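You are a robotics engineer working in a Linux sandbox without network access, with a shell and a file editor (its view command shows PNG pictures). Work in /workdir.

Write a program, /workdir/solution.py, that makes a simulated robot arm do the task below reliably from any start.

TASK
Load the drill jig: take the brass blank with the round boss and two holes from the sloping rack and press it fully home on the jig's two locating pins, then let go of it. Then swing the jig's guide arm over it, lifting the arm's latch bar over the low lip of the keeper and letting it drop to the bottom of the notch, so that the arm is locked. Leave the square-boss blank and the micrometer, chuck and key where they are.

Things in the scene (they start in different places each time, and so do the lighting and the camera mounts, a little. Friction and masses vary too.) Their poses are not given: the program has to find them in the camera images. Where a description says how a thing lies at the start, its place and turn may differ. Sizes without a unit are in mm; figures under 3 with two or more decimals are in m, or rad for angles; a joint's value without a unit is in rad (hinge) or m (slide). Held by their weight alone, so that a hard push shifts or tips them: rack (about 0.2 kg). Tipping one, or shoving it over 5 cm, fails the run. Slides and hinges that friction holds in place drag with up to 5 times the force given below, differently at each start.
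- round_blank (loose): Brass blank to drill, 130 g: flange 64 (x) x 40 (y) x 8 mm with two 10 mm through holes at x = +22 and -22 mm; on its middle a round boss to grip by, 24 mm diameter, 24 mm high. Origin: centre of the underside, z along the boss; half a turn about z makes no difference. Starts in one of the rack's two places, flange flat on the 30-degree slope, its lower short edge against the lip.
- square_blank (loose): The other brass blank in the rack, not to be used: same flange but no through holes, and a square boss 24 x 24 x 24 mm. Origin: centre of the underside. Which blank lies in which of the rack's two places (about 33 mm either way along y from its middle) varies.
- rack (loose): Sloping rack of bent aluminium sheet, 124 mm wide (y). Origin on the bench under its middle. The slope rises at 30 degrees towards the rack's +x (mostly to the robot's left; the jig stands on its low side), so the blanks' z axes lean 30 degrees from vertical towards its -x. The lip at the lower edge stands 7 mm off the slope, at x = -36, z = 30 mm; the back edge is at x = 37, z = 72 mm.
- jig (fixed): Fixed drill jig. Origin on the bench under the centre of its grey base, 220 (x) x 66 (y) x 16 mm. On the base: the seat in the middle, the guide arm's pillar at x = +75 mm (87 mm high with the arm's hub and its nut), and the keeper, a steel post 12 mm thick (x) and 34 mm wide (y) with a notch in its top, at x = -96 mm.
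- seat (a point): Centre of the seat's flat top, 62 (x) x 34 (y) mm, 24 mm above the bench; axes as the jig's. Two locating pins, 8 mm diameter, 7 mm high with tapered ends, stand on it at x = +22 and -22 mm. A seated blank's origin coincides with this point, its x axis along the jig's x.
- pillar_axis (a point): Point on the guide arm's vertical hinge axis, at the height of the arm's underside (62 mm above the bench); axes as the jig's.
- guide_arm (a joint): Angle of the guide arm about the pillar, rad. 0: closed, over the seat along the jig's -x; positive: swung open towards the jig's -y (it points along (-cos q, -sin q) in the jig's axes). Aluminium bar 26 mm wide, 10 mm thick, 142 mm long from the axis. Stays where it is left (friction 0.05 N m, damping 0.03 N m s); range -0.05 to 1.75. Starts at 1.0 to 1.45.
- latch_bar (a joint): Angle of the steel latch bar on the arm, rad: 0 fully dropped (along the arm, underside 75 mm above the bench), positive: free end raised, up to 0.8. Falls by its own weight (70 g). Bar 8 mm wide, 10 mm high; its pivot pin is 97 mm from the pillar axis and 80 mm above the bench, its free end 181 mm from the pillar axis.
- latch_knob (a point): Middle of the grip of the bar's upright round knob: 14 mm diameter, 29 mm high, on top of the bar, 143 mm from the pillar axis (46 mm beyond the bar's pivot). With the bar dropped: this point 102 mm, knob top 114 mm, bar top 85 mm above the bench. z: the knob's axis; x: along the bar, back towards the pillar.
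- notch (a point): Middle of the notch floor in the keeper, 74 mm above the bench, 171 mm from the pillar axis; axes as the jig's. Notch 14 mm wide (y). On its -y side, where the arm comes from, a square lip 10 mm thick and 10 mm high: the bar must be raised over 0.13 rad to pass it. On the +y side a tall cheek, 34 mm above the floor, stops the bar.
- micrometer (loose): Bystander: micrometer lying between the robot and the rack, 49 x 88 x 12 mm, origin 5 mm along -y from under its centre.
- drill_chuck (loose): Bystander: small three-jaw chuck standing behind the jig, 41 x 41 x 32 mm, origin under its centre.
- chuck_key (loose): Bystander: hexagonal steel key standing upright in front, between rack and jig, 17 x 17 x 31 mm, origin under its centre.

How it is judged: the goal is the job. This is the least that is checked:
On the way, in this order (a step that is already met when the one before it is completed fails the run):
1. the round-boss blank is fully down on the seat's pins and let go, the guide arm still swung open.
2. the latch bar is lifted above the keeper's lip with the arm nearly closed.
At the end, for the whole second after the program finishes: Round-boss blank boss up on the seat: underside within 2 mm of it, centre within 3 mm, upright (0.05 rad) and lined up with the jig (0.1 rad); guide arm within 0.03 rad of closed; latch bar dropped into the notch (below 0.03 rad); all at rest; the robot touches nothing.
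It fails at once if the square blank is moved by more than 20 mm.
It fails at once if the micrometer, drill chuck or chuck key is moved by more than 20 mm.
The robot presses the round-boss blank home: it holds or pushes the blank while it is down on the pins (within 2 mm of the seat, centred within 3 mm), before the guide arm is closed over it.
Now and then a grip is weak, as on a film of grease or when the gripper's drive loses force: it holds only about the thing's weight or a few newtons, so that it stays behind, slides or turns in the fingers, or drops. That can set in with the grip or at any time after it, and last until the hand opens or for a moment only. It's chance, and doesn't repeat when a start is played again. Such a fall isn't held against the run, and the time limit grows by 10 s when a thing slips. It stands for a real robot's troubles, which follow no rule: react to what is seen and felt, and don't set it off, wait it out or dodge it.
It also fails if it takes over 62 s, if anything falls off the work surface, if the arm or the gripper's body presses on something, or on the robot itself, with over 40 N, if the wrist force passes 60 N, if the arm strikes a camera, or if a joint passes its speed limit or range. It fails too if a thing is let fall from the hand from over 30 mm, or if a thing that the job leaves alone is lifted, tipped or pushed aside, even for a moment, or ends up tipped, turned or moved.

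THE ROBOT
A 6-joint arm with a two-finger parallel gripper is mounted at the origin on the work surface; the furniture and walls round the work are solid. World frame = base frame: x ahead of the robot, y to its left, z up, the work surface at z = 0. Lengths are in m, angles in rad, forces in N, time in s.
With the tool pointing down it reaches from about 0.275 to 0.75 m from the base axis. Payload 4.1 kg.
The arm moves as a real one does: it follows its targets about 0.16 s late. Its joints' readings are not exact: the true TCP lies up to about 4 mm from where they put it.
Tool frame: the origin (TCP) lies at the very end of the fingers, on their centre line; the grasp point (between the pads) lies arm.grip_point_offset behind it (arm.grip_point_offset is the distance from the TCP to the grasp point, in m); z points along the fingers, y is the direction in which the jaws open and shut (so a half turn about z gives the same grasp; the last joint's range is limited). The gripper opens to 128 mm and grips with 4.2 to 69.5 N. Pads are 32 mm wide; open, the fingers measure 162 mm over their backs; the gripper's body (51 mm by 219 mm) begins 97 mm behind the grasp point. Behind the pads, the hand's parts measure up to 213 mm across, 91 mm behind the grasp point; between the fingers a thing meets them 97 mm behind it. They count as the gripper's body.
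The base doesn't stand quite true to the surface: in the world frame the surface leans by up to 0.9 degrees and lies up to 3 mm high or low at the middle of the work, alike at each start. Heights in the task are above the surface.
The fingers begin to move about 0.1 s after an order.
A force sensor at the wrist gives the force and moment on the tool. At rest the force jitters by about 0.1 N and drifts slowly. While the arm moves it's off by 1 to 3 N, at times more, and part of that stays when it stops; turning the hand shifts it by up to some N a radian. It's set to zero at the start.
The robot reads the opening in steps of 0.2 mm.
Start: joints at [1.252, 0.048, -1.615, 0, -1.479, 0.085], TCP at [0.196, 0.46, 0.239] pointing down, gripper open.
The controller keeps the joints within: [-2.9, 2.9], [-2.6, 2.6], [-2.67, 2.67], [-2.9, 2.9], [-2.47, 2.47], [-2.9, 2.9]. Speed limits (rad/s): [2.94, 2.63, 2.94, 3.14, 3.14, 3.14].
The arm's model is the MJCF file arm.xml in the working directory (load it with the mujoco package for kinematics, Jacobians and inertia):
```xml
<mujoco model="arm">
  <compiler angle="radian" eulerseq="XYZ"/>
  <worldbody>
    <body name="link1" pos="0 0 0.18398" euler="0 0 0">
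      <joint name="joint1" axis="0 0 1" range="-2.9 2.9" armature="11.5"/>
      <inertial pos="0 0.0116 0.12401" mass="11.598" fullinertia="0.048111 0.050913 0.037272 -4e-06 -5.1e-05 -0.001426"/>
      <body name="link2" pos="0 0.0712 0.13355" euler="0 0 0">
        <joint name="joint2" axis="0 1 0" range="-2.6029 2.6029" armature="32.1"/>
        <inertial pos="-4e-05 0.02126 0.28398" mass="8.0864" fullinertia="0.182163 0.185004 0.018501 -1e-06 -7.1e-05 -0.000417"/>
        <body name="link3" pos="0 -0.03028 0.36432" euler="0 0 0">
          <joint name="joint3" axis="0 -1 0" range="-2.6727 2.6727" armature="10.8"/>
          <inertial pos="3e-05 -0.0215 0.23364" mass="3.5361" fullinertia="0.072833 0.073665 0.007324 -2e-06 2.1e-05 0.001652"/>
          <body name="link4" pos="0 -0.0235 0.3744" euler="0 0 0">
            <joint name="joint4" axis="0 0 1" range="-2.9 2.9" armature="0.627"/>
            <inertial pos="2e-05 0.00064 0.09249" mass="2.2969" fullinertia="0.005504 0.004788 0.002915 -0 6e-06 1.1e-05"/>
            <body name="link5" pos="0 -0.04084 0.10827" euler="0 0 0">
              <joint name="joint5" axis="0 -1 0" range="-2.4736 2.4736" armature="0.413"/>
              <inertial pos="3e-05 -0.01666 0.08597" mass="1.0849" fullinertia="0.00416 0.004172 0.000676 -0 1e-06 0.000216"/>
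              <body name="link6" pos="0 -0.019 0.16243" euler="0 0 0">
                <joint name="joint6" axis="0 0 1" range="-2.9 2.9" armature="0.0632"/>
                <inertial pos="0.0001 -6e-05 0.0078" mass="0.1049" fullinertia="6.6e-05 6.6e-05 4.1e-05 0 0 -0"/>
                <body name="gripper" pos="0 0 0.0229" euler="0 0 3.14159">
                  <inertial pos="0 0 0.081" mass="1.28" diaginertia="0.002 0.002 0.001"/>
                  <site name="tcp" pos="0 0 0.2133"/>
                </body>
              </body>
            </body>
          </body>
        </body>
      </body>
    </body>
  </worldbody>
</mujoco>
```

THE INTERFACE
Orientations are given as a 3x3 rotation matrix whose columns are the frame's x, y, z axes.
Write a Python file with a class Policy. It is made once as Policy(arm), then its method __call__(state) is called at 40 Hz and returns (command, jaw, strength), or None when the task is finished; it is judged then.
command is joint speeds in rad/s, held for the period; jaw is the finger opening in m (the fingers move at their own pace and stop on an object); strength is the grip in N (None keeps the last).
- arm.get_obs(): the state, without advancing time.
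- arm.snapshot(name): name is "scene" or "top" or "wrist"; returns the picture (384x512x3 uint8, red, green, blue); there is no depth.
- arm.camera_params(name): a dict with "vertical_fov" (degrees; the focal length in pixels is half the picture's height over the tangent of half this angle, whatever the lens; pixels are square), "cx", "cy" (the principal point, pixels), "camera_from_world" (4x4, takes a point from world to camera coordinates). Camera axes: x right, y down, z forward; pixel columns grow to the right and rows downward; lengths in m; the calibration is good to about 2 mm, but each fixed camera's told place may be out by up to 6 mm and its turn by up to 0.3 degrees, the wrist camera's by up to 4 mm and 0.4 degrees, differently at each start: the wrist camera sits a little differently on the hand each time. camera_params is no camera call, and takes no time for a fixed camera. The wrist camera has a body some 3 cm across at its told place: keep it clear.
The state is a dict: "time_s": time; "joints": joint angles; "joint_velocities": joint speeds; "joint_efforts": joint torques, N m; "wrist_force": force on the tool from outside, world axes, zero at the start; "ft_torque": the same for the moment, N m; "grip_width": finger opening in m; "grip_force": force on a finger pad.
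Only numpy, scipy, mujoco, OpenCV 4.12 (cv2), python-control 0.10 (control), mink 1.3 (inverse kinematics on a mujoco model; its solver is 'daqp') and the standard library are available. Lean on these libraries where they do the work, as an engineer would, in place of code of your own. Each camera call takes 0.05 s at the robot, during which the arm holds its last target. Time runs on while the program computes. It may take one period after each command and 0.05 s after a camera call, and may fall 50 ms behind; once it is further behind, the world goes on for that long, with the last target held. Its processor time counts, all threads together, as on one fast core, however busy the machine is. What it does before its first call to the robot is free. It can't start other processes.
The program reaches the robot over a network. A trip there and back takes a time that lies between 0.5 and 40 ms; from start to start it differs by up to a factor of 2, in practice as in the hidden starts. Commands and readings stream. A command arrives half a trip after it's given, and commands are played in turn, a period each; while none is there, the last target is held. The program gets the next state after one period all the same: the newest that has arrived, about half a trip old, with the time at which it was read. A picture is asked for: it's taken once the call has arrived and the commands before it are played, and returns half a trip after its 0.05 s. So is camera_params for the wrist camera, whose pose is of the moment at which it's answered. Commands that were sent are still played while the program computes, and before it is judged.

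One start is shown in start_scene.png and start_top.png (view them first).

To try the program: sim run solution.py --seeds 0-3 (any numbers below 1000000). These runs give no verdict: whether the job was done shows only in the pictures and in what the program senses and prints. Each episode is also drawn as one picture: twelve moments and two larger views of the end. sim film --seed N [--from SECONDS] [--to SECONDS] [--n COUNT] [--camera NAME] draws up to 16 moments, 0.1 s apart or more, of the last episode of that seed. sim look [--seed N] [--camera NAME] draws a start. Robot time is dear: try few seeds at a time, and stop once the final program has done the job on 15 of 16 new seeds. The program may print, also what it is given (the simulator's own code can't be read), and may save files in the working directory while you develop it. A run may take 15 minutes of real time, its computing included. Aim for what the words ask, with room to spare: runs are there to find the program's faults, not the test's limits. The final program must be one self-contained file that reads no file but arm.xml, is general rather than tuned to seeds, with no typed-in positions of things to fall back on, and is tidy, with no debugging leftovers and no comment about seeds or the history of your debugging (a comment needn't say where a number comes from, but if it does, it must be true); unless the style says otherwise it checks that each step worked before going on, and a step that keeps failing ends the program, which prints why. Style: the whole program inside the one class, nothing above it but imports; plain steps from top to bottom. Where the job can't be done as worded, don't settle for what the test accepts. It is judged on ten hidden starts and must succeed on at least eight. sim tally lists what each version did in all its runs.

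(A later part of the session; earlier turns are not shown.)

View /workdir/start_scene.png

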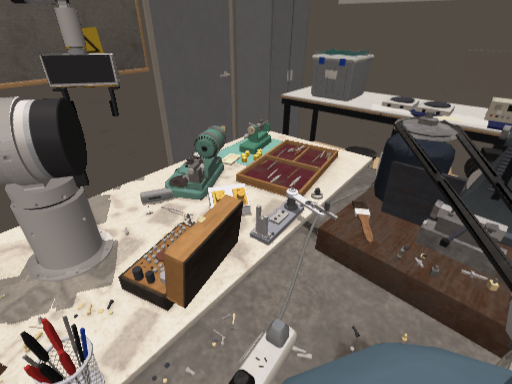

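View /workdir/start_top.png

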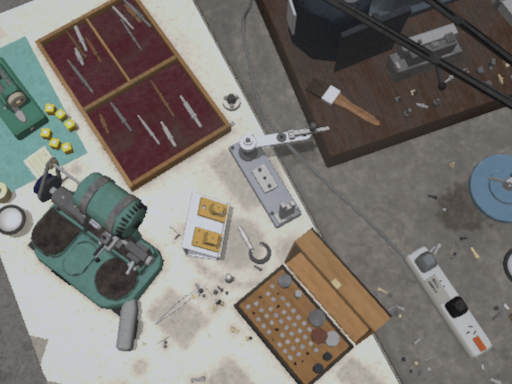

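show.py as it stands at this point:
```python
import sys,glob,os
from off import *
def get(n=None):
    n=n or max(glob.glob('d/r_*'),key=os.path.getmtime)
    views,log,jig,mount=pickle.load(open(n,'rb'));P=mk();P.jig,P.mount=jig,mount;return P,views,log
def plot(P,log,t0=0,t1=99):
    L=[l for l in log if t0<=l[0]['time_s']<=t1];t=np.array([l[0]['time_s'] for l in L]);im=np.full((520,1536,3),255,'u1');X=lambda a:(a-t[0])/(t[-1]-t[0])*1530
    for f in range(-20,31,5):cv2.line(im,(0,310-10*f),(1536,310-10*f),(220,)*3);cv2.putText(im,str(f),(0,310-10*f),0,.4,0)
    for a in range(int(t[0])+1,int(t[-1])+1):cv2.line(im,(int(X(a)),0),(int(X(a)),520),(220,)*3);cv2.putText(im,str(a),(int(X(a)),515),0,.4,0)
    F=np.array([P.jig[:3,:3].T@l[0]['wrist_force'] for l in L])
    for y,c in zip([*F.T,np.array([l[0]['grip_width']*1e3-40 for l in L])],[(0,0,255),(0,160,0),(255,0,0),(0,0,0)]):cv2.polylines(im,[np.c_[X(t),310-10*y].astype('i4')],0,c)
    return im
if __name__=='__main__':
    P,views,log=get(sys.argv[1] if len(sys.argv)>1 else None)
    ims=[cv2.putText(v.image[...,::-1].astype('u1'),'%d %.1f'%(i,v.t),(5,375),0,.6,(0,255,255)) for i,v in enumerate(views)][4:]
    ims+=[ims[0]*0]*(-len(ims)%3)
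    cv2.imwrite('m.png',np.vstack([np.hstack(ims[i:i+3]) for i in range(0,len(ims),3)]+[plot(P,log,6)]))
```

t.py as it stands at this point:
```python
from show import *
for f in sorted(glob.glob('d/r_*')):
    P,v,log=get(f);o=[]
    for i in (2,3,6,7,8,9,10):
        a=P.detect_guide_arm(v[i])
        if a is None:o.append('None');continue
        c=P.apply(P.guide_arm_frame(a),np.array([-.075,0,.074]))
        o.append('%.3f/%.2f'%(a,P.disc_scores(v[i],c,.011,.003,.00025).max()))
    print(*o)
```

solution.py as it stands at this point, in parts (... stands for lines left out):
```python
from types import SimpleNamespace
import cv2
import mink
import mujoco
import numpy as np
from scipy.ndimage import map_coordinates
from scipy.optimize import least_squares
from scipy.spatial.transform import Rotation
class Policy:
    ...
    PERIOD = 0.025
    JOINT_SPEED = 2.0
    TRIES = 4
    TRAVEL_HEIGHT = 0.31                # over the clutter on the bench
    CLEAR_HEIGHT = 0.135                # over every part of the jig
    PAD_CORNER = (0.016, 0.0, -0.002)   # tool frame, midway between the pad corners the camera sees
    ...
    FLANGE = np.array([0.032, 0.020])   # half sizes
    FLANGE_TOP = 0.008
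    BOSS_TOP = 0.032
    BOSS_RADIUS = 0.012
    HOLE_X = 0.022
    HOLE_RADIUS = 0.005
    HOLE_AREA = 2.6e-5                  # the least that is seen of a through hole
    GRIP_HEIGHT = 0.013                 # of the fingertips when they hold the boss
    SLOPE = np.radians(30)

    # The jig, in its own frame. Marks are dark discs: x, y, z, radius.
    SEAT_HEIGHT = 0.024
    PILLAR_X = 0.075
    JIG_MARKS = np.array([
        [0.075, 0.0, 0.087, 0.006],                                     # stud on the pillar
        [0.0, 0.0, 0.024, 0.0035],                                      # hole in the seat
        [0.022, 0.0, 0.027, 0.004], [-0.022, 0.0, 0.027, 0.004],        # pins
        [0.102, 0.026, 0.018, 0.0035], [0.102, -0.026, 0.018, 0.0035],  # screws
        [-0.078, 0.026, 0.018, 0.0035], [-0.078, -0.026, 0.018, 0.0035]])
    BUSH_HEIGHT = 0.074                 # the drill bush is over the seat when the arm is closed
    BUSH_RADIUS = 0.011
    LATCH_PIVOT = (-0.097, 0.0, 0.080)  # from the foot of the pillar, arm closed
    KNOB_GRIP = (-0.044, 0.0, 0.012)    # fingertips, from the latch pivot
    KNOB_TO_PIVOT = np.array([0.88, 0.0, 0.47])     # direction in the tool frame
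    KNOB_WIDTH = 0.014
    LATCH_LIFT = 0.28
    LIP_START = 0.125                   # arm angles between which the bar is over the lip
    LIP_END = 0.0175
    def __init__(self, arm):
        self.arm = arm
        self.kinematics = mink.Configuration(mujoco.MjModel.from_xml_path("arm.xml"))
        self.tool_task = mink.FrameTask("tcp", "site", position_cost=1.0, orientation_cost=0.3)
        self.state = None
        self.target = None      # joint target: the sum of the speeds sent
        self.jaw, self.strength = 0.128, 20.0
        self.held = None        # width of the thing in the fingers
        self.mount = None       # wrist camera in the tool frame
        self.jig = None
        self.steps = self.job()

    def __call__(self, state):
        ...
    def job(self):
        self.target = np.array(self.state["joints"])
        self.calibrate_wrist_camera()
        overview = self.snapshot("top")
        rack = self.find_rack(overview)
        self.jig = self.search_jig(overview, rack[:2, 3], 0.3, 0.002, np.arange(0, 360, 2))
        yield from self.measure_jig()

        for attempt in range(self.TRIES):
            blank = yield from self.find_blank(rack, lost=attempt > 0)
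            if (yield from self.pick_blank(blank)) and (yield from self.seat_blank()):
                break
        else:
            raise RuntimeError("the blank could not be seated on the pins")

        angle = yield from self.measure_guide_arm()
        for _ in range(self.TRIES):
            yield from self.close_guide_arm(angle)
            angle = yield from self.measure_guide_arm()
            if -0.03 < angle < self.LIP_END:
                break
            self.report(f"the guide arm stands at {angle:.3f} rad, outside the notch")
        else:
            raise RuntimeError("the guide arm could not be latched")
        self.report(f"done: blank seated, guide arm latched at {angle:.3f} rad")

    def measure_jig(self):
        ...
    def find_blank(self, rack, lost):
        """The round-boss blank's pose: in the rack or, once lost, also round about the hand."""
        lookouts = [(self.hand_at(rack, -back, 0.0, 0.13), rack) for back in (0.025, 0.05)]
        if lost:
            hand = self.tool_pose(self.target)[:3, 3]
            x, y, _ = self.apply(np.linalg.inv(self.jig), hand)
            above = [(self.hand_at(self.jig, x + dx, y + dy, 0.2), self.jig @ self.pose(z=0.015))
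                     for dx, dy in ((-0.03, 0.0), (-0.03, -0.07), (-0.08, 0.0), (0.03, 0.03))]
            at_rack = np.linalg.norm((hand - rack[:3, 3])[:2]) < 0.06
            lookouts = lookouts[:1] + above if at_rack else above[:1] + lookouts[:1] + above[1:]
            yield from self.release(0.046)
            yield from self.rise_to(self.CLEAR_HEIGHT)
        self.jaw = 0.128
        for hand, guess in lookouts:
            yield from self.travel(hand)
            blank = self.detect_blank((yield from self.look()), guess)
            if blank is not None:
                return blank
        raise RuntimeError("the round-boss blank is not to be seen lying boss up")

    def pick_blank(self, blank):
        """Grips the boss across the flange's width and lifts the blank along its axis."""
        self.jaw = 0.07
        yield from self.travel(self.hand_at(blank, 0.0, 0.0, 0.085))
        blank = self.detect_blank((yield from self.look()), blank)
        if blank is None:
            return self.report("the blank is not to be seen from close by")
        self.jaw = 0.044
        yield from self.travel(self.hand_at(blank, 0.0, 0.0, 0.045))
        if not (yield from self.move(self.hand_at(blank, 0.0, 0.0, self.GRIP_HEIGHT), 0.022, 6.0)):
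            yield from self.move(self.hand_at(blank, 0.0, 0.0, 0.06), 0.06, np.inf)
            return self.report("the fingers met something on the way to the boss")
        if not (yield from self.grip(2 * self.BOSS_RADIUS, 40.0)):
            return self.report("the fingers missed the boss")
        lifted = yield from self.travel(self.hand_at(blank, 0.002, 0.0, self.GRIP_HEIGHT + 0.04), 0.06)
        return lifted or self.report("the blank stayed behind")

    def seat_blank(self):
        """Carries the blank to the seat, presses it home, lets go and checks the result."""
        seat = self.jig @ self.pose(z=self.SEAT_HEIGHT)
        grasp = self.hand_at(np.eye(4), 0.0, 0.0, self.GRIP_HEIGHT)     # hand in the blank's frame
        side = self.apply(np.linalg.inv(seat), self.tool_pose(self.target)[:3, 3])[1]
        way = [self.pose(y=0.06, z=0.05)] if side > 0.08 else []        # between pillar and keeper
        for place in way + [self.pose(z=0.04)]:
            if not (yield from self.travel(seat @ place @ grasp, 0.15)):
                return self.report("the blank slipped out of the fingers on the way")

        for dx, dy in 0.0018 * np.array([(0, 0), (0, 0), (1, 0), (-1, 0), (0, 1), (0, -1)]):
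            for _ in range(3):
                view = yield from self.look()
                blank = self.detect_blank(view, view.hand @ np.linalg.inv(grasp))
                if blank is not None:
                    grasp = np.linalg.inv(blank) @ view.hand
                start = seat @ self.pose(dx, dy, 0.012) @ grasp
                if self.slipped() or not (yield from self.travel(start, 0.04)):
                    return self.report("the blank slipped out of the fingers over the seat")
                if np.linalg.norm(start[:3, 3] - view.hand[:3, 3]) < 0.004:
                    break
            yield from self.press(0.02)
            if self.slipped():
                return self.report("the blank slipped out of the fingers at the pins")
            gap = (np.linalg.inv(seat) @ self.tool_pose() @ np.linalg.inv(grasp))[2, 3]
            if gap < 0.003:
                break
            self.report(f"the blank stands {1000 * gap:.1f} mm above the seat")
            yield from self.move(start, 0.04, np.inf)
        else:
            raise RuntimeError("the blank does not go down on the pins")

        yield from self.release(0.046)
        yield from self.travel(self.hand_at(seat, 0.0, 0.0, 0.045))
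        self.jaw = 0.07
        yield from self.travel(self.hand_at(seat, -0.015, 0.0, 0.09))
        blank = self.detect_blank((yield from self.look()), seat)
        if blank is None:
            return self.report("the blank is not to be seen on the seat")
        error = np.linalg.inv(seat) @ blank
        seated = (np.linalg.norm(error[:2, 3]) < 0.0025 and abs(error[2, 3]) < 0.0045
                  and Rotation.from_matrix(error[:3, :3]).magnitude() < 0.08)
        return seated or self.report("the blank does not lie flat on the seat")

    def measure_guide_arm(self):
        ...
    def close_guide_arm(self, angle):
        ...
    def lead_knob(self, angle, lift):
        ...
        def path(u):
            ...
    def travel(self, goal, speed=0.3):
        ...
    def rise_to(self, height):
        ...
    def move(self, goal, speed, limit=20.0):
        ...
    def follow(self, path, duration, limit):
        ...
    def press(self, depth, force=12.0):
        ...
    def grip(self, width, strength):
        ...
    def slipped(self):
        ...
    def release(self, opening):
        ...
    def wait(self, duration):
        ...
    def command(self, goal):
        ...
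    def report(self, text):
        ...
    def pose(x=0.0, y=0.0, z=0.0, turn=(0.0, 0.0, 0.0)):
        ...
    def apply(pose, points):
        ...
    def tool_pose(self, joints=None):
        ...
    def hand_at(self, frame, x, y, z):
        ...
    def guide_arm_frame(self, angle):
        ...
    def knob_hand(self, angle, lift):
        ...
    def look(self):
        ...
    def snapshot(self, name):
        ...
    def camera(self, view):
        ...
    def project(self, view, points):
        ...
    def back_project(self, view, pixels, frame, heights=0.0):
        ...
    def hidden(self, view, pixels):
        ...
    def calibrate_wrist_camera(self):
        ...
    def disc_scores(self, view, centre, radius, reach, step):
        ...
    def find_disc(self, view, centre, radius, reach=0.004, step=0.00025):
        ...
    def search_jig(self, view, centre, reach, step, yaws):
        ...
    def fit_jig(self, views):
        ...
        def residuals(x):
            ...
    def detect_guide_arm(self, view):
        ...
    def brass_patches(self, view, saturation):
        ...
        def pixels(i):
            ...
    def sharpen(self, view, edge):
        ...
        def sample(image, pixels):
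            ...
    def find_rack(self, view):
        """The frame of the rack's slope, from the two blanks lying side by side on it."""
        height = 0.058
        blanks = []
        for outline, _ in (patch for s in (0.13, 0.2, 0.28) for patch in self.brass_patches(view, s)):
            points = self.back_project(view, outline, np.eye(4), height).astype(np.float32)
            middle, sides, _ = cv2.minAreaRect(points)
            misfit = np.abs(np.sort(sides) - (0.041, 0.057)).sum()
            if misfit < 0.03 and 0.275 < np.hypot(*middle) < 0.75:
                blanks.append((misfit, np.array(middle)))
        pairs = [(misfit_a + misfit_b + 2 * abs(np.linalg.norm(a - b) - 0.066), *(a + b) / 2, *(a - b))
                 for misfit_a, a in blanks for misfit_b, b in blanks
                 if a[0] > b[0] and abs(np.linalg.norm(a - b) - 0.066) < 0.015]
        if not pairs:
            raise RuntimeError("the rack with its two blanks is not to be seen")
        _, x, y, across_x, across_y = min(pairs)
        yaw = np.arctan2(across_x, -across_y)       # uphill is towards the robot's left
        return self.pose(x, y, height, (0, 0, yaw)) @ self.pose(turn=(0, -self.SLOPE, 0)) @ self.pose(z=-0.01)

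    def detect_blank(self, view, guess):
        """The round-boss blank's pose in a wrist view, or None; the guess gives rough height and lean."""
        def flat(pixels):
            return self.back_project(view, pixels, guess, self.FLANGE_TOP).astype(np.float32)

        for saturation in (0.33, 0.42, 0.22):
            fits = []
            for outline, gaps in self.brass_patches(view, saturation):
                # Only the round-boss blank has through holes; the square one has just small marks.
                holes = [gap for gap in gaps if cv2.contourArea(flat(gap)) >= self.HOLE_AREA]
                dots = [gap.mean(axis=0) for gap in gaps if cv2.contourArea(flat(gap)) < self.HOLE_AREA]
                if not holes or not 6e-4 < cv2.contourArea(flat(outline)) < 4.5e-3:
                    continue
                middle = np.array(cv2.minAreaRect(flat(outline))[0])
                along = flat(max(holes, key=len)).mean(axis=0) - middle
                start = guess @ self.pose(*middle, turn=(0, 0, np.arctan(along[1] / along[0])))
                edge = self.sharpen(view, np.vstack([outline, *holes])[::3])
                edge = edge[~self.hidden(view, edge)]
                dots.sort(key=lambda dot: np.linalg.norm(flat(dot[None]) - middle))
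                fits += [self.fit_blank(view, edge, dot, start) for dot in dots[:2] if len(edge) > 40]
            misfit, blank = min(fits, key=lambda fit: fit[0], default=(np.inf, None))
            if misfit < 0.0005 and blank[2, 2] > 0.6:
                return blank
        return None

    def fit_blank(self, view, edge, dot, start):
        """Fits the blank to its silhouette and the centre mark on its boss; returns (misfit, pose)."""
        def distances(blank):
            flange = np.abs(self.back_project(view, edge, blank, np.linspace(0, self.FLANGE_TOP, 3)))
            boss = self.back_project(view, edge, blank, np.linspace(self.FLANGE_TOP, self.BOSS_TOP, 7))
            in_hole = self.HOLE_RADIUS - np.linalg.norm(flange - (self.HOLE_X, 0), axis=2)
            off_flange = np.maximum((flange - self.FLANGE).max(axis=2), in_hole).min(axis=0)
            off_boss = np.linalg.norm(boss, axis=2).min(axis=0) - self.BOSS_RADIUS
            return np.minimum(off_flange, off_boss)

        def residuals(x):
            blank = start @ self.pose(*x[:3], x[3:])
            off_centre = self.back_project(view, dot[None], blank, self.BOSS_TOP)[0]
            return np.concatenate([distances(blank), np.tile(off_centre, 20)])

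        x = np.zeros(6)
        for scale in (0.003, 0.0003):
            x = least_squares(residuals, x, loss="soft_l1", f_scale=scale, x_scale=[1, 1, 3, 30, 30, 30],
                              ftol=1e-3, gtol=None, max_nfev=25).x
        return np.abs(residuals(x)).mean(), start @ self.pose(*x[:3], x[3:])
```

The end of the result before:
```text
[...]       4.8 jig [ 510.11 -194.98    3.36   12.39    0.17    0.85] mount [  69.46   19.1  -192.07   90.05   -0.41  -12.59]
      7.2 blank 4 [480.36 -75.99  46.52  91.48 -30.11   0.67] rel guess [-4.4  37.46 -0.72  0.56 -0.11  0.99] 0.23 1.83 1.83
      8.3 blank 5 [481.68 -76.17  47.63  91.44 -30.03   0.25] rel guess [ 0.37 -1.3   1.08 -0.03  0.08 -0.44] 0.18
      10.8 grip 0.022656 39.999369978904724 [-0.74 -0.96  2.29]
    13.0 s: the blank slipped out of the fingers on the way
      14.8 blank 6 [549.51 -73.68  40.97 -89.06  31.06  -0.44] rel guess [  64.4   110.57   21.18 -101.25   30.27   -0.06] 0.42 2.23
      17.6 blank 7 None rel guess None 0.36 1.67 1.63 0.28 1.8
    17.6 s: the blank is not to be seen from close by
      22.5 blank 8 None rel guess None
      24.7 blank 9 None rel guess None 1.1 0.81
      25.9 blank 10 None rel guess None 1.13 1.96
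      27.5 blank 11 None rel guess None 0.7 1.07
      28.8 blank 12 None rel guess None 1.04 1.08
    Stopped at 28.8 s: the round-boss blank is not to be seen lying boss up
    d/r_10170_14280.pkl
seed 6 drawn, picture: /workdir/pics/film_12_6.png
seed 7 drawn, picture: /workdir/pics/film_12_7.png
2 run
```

```bash
cd /workdir; python show.py d/r_8487_14278.pkl; cp m.png m0.png; python show.py d/r_10170_14280.pkl
```

View /workdir/m0.png

View /workdir/m.png

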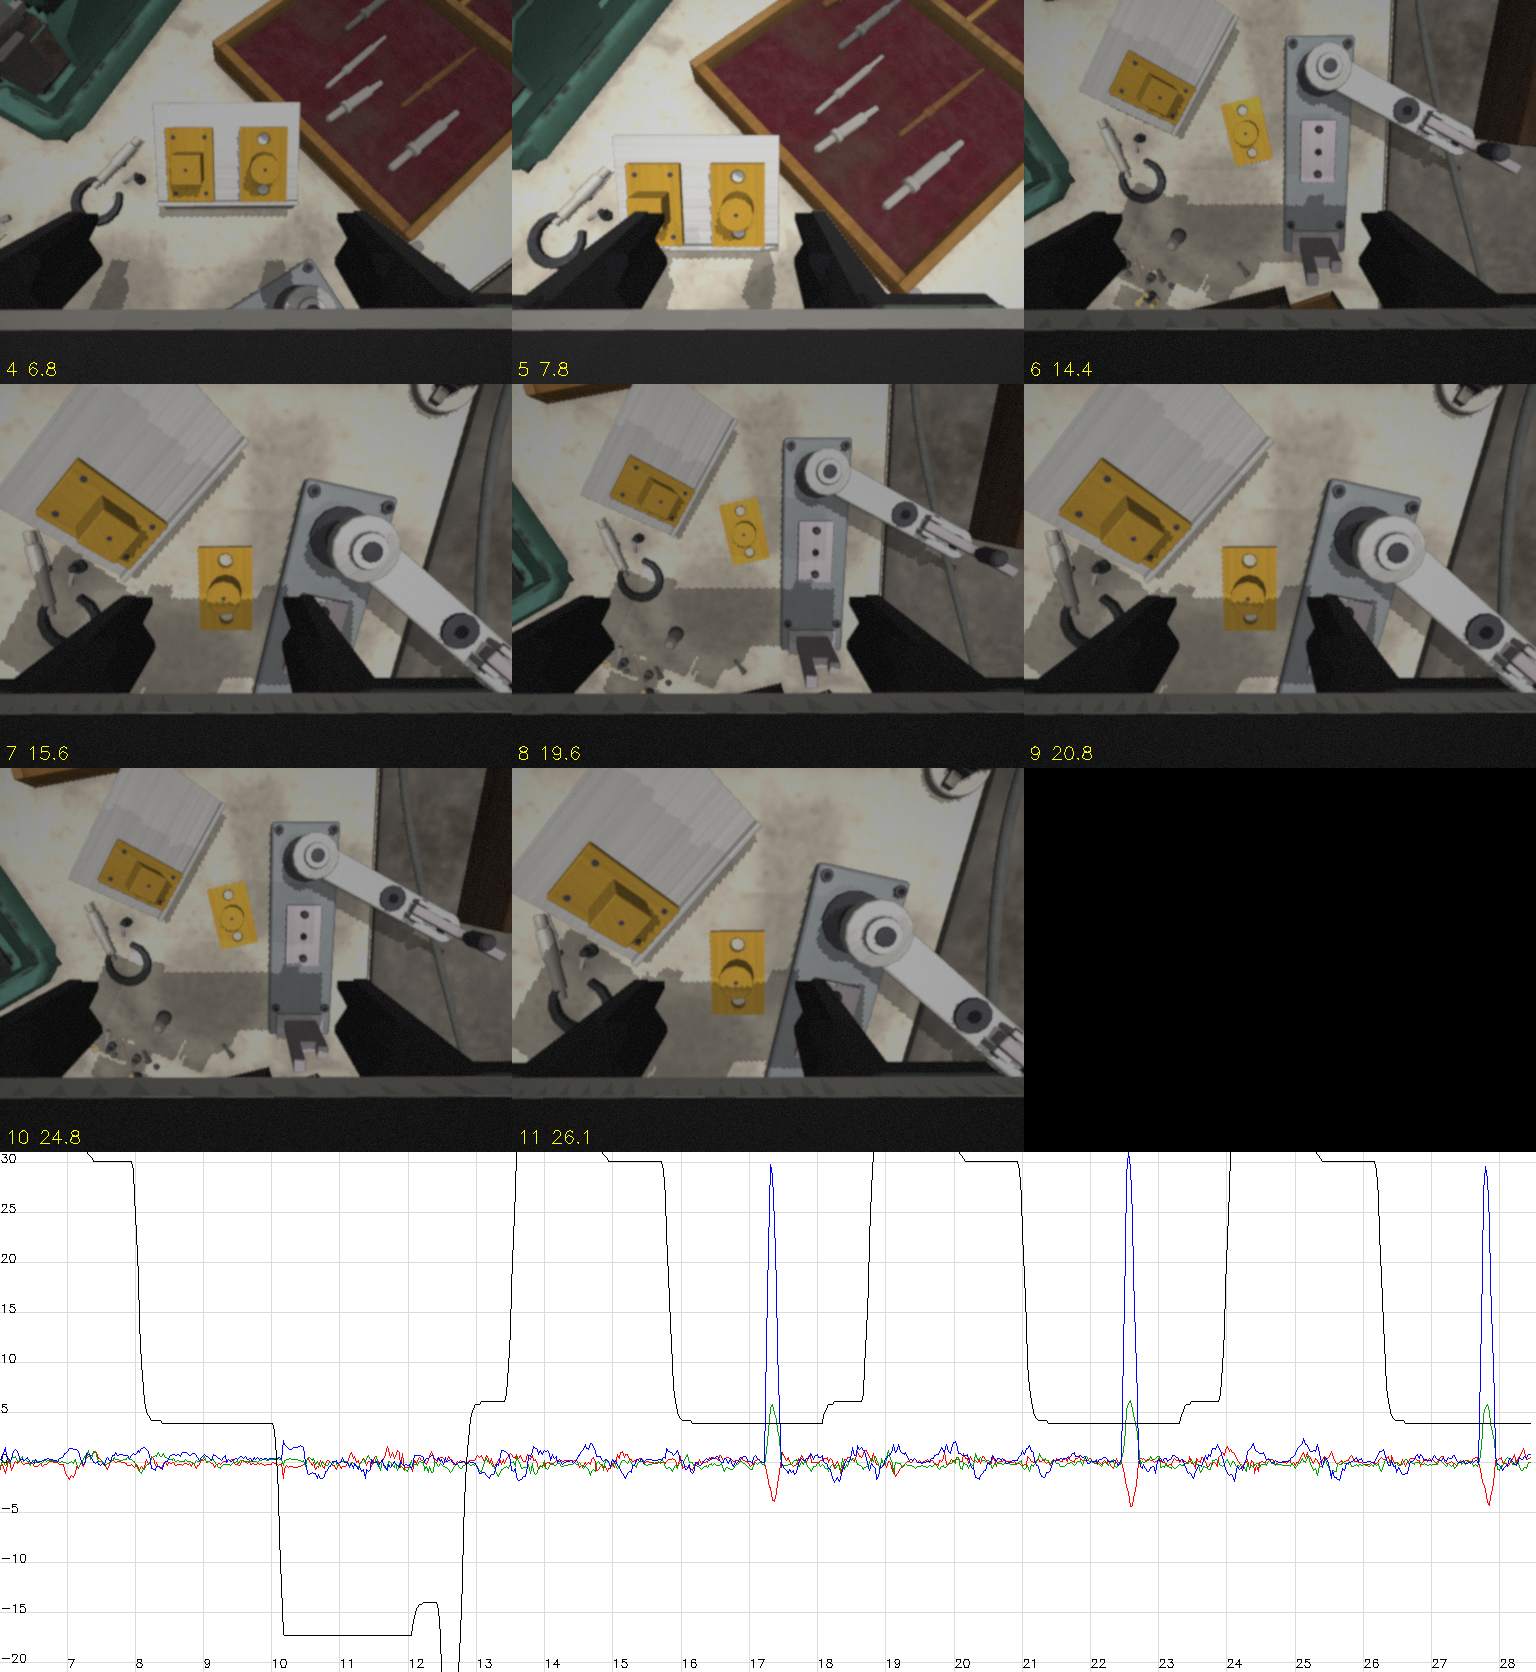

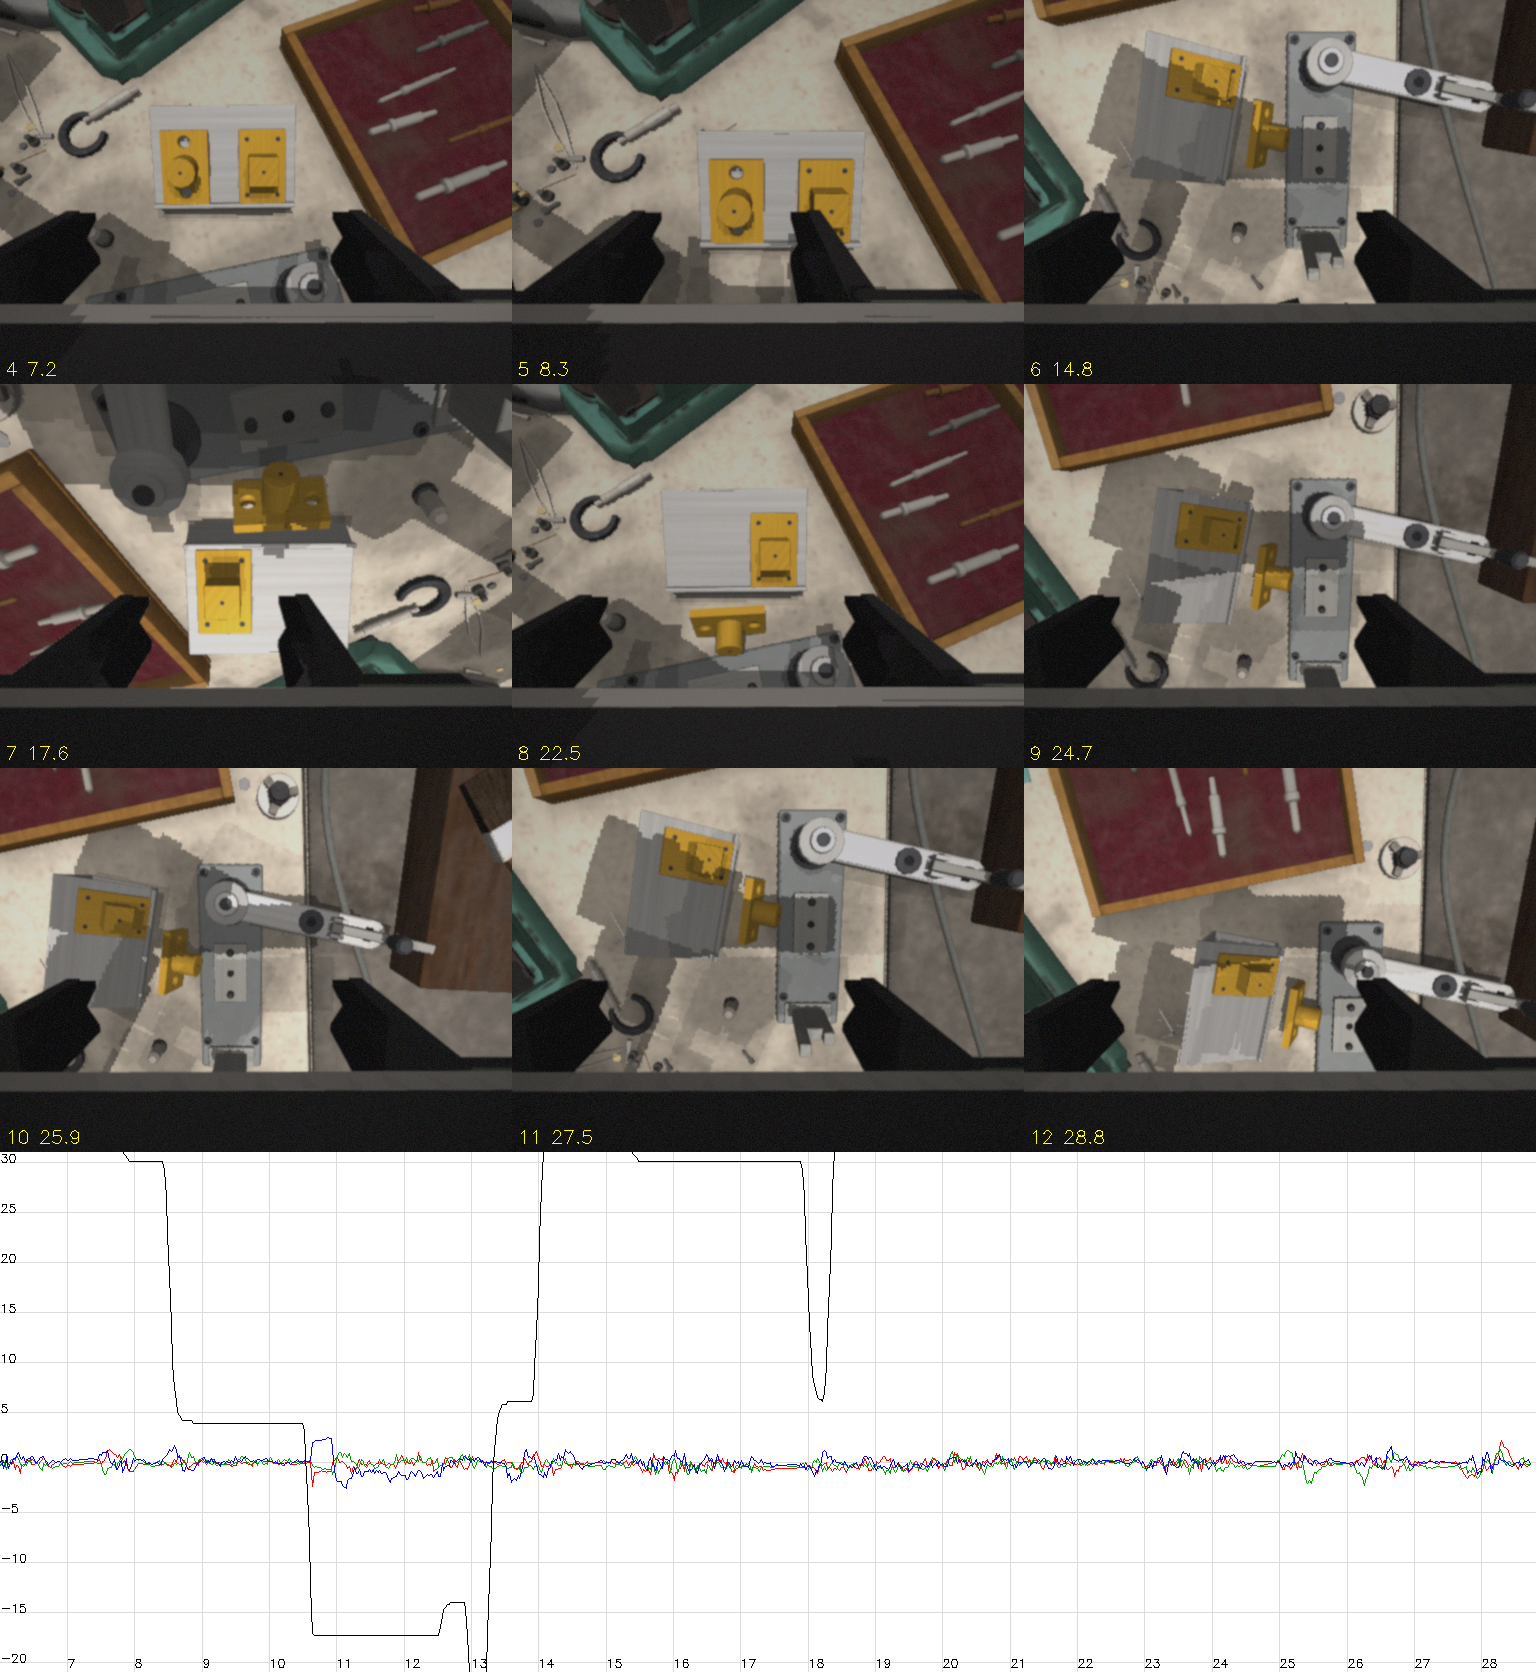

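```bash
cd /workdir; python - <<'E'
s=open('solution.py').read()
def rep(a,b):
    global s
    assert s.count(a)==1,a
    s=s.replace(a,b)
def between(a,b,new):
    global s
    i=s.index(a);j=s.index(b);s=s[:i]+new+s[j:]
rep('''        self.jig = None
''','''        self.jig = None
        self.square = None      # place of the blank that must be left alone
''')
between("        for attempt in range(self.TRIES):","        else:\n            raise RuntimeError(\"the blank could not be seated",'''        for attempt in range(self.TRIES):
            blank = yield from self.find_blank(rack, lost=attempt > 0)
            if attempt == 0:
                side = np.sign(rack[:3, 1] @ (rack[:3, 3] - blank[:3, 3]))
                self.square = blank[:3, 3] + side * self.RACK_PITCH * rack[:3, 1]
            if (yield from self.pick_blank(blank)) and (yield from self.seat_blank()):
                break
''')
rep("    SLOPE = np.radians(30)\n","    SLOPE = np.radians(30)              # of the rack\n    RACK_PITCH = 0.066                  # between the rack's two places\n")
s=s.replace("np.linalg.norm(a - b) - 0.066)","np.linalg.norm(a - b) - self.RACK_PITCH)")
rep('''            above = [(self.hand_at(self.jig, x + dx, y + dy, 0.2), self.jig @ self.pose(z=0.015))
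''','''            level = self.jig @ self.pose(z=0.015, turn=(0, 0, 0.45))    # turned towards the rack
            above = [(self.hand_at(self.jig, x + dx, y + dy, 0.2), level)
''')
between("        self.jaw = 0.044\n","    def seat_blank",'''        # A fallen blank is held higher up, to keep the fingertips off the jig's base and pins.
        fallen = self.apply(np.linalg.inv(self.jig), blank[:3, 3])[2] < self.SEAT_HEIGHT - 0.004
        height = self.GRIP_HEIGHT + (0.008 if fallen else 0.0)
        self.jaw = 0.036 if fallen else 0.044
        yield from self.travel(self.hand_at(blank, 0.0, 0.0, 0.045))
        if not (yield from self.move(self.hand_at(blank, 0.0, 0.0, height), 0.02, 6.0)):
            yield from self.move(self.hand_at(blank, 0.0, 0.0, 0.06), 0.06, np.inf)
            return self.report("the fingers met something on the way to the boss")
        if not (yield from self.grip(2 * self.BOSS_RADIUS, 40.0)):
            return self.report("the fingers missed the boss")
        lifted = yield from self.travel(self.hand_at(blank, 0.002, 0.0, height + 0.045), 0.06)
        return lifted or self.report("the blank stayed behind")

''')
between("    def detect_blank","    def fit_blank",'''    def detect_blank(self, view, guess):
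        """The round-boss blank's pose in a wrist view, or None; the guess gives rough height and lean."""
        def flat(pixels):
            return self.back_project(view, pixels, guess, self.FLANGE_TOP).astype(np.float32)

        for saturation in (0.33, 0.42, 0.22):
            fits = []
            for outline, gaps in self.brass_patches(view, saturation):
                holes = [gap for gap in gaps if cv2.contourArea(flat(gap)) >= self.HOLE_AREA]
                dots = [gap.mean(axis=0) for gap in gaps if cv2.contourArea(flat(gap)) < self.HOLE_AREA]
                if not holes or not 6e-4 < cv2.contourArea(flat(outline)) < 4.5e-3:
                    continue
                edge = self.sharpen(view, np.vstack([outline, *holes])[::3])
                edge = edge[~self.hidden(view, edge)]
                if len(edge) < 40:
                    continue
                middle, sides, turn = cv2.minAreaRect(flat(outline))
                yaw = np.radians(turn if sides[0] > sides[1] else turn + 90)
                start = guess @ self.pose(*middle, turn=(0, 0, np.arctan(np.tan(yaw))))
                dots.sort(key=lambda dot: np.linalg.norm(flat(dot[None]) - middle))
                for dot in dots[:2]:
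                    misfit, blank = self.fit_blank(view, edge, dot, start)
                    if misfit < 0.0005 and blank[2, 2] > 0.6 and self.is_round_blank(view, blank, holes):
                        fits.append((misfit, blank))
            if fits:
                return min(fits, key=lambda fit: fit[0])[1]
        return None

    def is_round_blank(self, view, blank, holes):
        """It shows a through hole where one belongs, and it is not in the square blank's place."""
        if self.square is not None and np.linalg.norm(blank[:3, 3] - self.square) < 0.025:
            return False
        rims = (np.abs(self.back_project(view, hole, blank, self.FLANGE_TOP / 2)) for hole in holes)
        return any(np.linalg.norm(rim - (self.HOLE_X, 0), axis=1).max() < self.HOLE_RADIUS + 0.0015
                   for rim in rims)

''')
open('solution.py','w').write(s)
E
cat > t.py <<'E'
from show import *
for f in sorted(glob.glob('d/r_*'),key=os.path.getmtime):
    P,v,log=get(f);o=[]
    for i,w in enumerate(v):
        if hasattr(w,'guess'):
            b=P.detect_blank(w,w.guess);o.append('%d:%s'%(i,('-' if w.blank is None else 'LOST') if b is None else 'NEW' if w.blank is None else '%.1f'%(1e3*np.linalg.norm((b-w.blank)[:3,3]))))
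    B=v[5].blank;r=v[4].guess;sq=B@P.pose(y=.066*np.sign(r[:3,1]@(r[:3,3]-B[:3,3])))
    pts=np.array([[x,y,0] for x in np.linspace(-.032,.032,9) for y in np.linspace(-.02,.02,5)]);d=[]
    for s,q,j in log:
        if j==0 and s['time_s']<14 and s['grip_width']<.025:
            H=P.tool_pose(s['joints']);W=P.apply(H@np.linalg.inv(P.hand_at(np.eye(4),0,0,.013)),pts)
            a=P.apply(np.linalg.inv(sq),W);e=P.apply(np.linalg.inv(P.jig),W)
            d.append([np.linalg.norm(np.maximum(abs(a-[0,0,.016])-[.012,.012,.016],0),axis=1).min(),np.hypot(e[:,0]-.075,e[:,1]).min()-.021,(e[:,0]+.08).min()])
    print(f,*o,np.min(d,0)*1e3)
E
python t.py;  sh dbg.sh "[(1.7,.4),(0,1.3)]"; sim run dbg.py --seeds 6 | grep -v jig;  sh dbg.sh "[(3.3,.4),(3.6,.6)]"; sim run dbg.py --seeds 8-9| grep -v jig
```

```text
d/r_10063_14052.pkl 4:0.0 5:0.0 6:0.0 7:0.0 8:0.0 [32.11 20.82 41.63]
d/r_10199_14171.pkl 4:0.0 5:0.0 6:0.0 7:0.0 8:0.0 [28.56 20.85 46.39]
d/r_10257_14172.pkl 4:0.0 5:0.0 6:0.0 7:0.0 8:0.0 [  4.15  20.8  -23.42]
d/r_10039_14174.pkl 4:0.0 5:0.0 6:0.0 7:0.0 8:0.0 [19.86 20.99 46.57]
d/r_8676_14175.pkl 4:0.0 5:0.0 6:0.0 7:0.0 8:0.0 [31.87 20.57 45.71]
d/r_7709_14255.pkl 4:0.0 5:0.0 6:0.0 7:0.0 8:0.0 9:0.0 10:0.0 [33.55 51.62 76.92]
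d/r_8487_14278.pkl 4:0.0 5:0.0 6:0.0 7:0.0 8:0.0 9:0.0 10:0.0 11:0.0 [24.13 37.34 49.5 ]
d/r_10170_14280.pkl 4:0.0 5:0.0 6:LOST 7:- 8:- 9:- 10:- 11:- 12:- [20.32 48.09 39.7 ]
seed 6: ran (47.12 s, 0.54 s of it while the program computed)
  peaks (forces smoothed over 0.04 s; joint_speed as a share of its limit): {'wrist_N': 12.65, 'joint_speed': 0.5}
  printed:
      6.8 blank 4 [575.72 -62.88  48.5   72.96 -30.26   0.65] rel guess [ -1.05 -29.55  -0.36   0.21  -0.26   0.77] 0.19
      7.8 blank 5 [575.63 -63.78  48.15  73.07 -30.03   0.46] rel guess [-0.95 -0.17  0.15  0.09  0.23 -0.14] 0.21
      10.4 grip 0.022656 39.993767738342285 [-0.59  0.23  1.31]
    12.8 s: the blank slipped out of the fingers on the way
      14.6 blank 6 [ 500.99 -142.99    1.88    8.39    0.04    0.43] rel guess [ 45.84  46.55 -17.99 -31.35  -0.27  -0.1 ] 0.19
      15.8 blank 7 [ 500.89 -143.58    1.76    8.5     0.56    0.53] rel guess [-0.19 -0.57 -0.12  0.11  0.52  0.1 ] 0.25 0.73 1.45
      18.1 grip 0.02242 40.00016748905182 [ 0.14 -0.13 -0.12]
      19.9 blank 8 [ 495.49 -207.76   60.81   13.56    0.32    0.88] rel guess [-0.13  0.53 -7.33 -0.45  0.02  0.33] 0.25 0.87
      20.9 blank 9 [ 495.48 -208.27   40.14   13.84    0.28    0.87] rel guess [-0.02  0.09 -0.08 -0.12 -0.01  0.3 ] 0.22 0.88
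      23.9 pressed [  0.35  -0.77  42.15   0.59  -0.03 179.32] [-2.29  0.1  12.71]
      25.4 blank 10 [ 496.34 -208.44   27.09   14.6     0.32    0.77] rel guess [ 0.61 -0.29 -1.27  0.64  0.07  0.21] 0.16
      26.5 arm 1.0935145320913695
      29.8 grip 0.013687999999999999 13.997449419402983 [ 0.03 -0.23  0.69]
    34.5 s: the latch bar met something or slipped
      36.2 arm 0.12742134574225014
    36.2 s: the guide arm stands at 0.127 rad, outside the notch
      38.5 grip 0.013687999999999999 14.001186463865452 [0.53 0.23 0.71]
      45.8 arm 0.0032321022827347472
    45.8 s: done: blank seated, guide arm latched at 0.003 rad
    d/r_8487_14388.pkl
seed 6 drawn, picture: /workdir/pics/film_13_6.png
1 run
seed 8: ran (35.57 s, 0.56 s of it while the program computed)
  peaks (forces smoothed over 0.04 s; joint_speed as a share of its limit): {'wrist_N': 13.68, 'joint_speed': 0.5}
  printed:
      6.8 blank 4 [537.12 -65.04  47.35  76.16 -30.29   0.69] rel guess [  0.27 -33.1   -2.45   0.36  -0.29   0.9 ] 0.21
      7.9 blank 5 [536.94 -65.89  47.12  76.31 -30.28   0.23] rel guess [-0.87 -0.03  0.24  0.13  0.01 -0.38] 0.22
      10.5 grip 0.022656 40.000280141830444 [-0.06 -0.1   0.61]
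      13.2 blank 6 [ 496.21 -187.48   71.69   18.01   -0.08    1.  ] rel guess [ 0.66  0.48  2.41 -0.48  0.08  0.6 ] 0.18 0.84
      14.6 blank 7 [ 496.27 -187.61   27.1    18.52    0.06    0.68] rel guess [  0.27   0.02 -14.18  -0.     0.21   0.29] 0.15 0.94
      15.5 blank 8 [ 495.64 -187.65   40.57   18.39   -0.01    0.54] rel guess [-0.19  0.1  -0.35 -0.13  0.12  0.12] 0.16 0.88
      18.5 pressed [ -0.54  -0.83  46.84   0.65  -0.45 178.91] [-2.43  1.23 13.35]
      20.1 blank 9 [ 496.23 -187.74   27.35   18.79    0.36    0.58] rel guess [ 0.42 -0.32 -1.57  0.27  0.49  0.16] 0.13
      21.1 arm 1.2667291519001074
      24.7 grip 0.013687999999999999 14.0084390559241 [ 0.52 -0.16  0.3 ]
      34.2 arm 0.002130576394068193
    34.2 s: done: blank seated, guide arm latched at 0.002 rad
    d/r_7594_14416.pkl
seed 9: ran (43.63 s, 1.09 s of it while the program computed)
  peaks (forces smoothed over 0.04 s; joint_speed as a share of its limit): {'wrist_N': 13.81, 'joint_speed': 0.5}
  printed:
      7.1 blank 4 [497.9  -73.77  49.38  86.03 -30.49   0.64] rel guess [ -3.8  -24.48   2.24   0.57  -0.49   0.97] 2.17 3.16 0.87 1.15 3.19 3.76 0.19 0.44 0.44
      8.4 blank 5 [498.03 -74.1   47.9   86.22 -30.23   0.66] rel guess [-1.02 -0.17 -1.11  0.17  0.26  0.13] 0.29 0.6
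      11.1 grip 0.022656 39.983280301094055 [-0.46 -0.27  1.25]
      14.5 blank 6 [ 526.83 -218.1    68.87   18.26    0.04    0.74] rel guess [-0.47  0.61 -0.21 -0.16 -0.08  0.31] 0.26 0.84
    15.0 s: the blank slipped out of the fingers over the seat
      16.9 blank 7 [ 527.23 -218.27   26.68   18.24    0.37    0.69] rel guess [  0.19  -0.04   8.22 -25.94   0.15   0.17] 1.88 2.51 0.15
      18.1 blank 8 [ 526.9  -218.68   25.33   18.31    0.51    0.88] rel guess [-0.43 -0.3  -1.35  0.07  0.14  0.18] 0.25 0.5
      20.8 grip 0.022656 39.99480128288269 [-0.32 -0.36  0.58]
      22.3 blank 9 [ 526.92 -218.19   67.26   17.99    0.06    1.09] rel guess [-0.45  0.73 -0.76 -0.4  -0.11  0.59] 0.27 0.83
      23.4 blank 10 [ 527.23 -218.51   39.56   18.29    0.08    0.6 ] rel guess [-0.02  0.05 -0.02 -0.1  -0.13  0.08] 0.24 0.81
      26.4 pressed [  0.48  -0.83  35.32   0.5    0.25 179.31] [-4.85  0.71 12.88]
      28.1 blank 11 [ 527.93 -218.32   26.73   18.7     0.09    0.82] rel guess [ 0.83 -0.23 -0.73  0.31 -0.11  0.29] 0.17 0.48
      29.1 arm 1.3166516944212112
      32.7 grip 0.013687999999999999 13.99524689099053 [0.28 0.23 0.27]
      42.3 arm 2.6302106293381255e-16
    42.3 s: done: blank seated, guide arm latched at 0.000 rad
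    d/r_7468_14424.pkl
seed 8 drawn, picture: /workdir/pics/film_15_8.png
seed 9 drawn, picture: /workdir/pics/film_15_9.png
2 run
```

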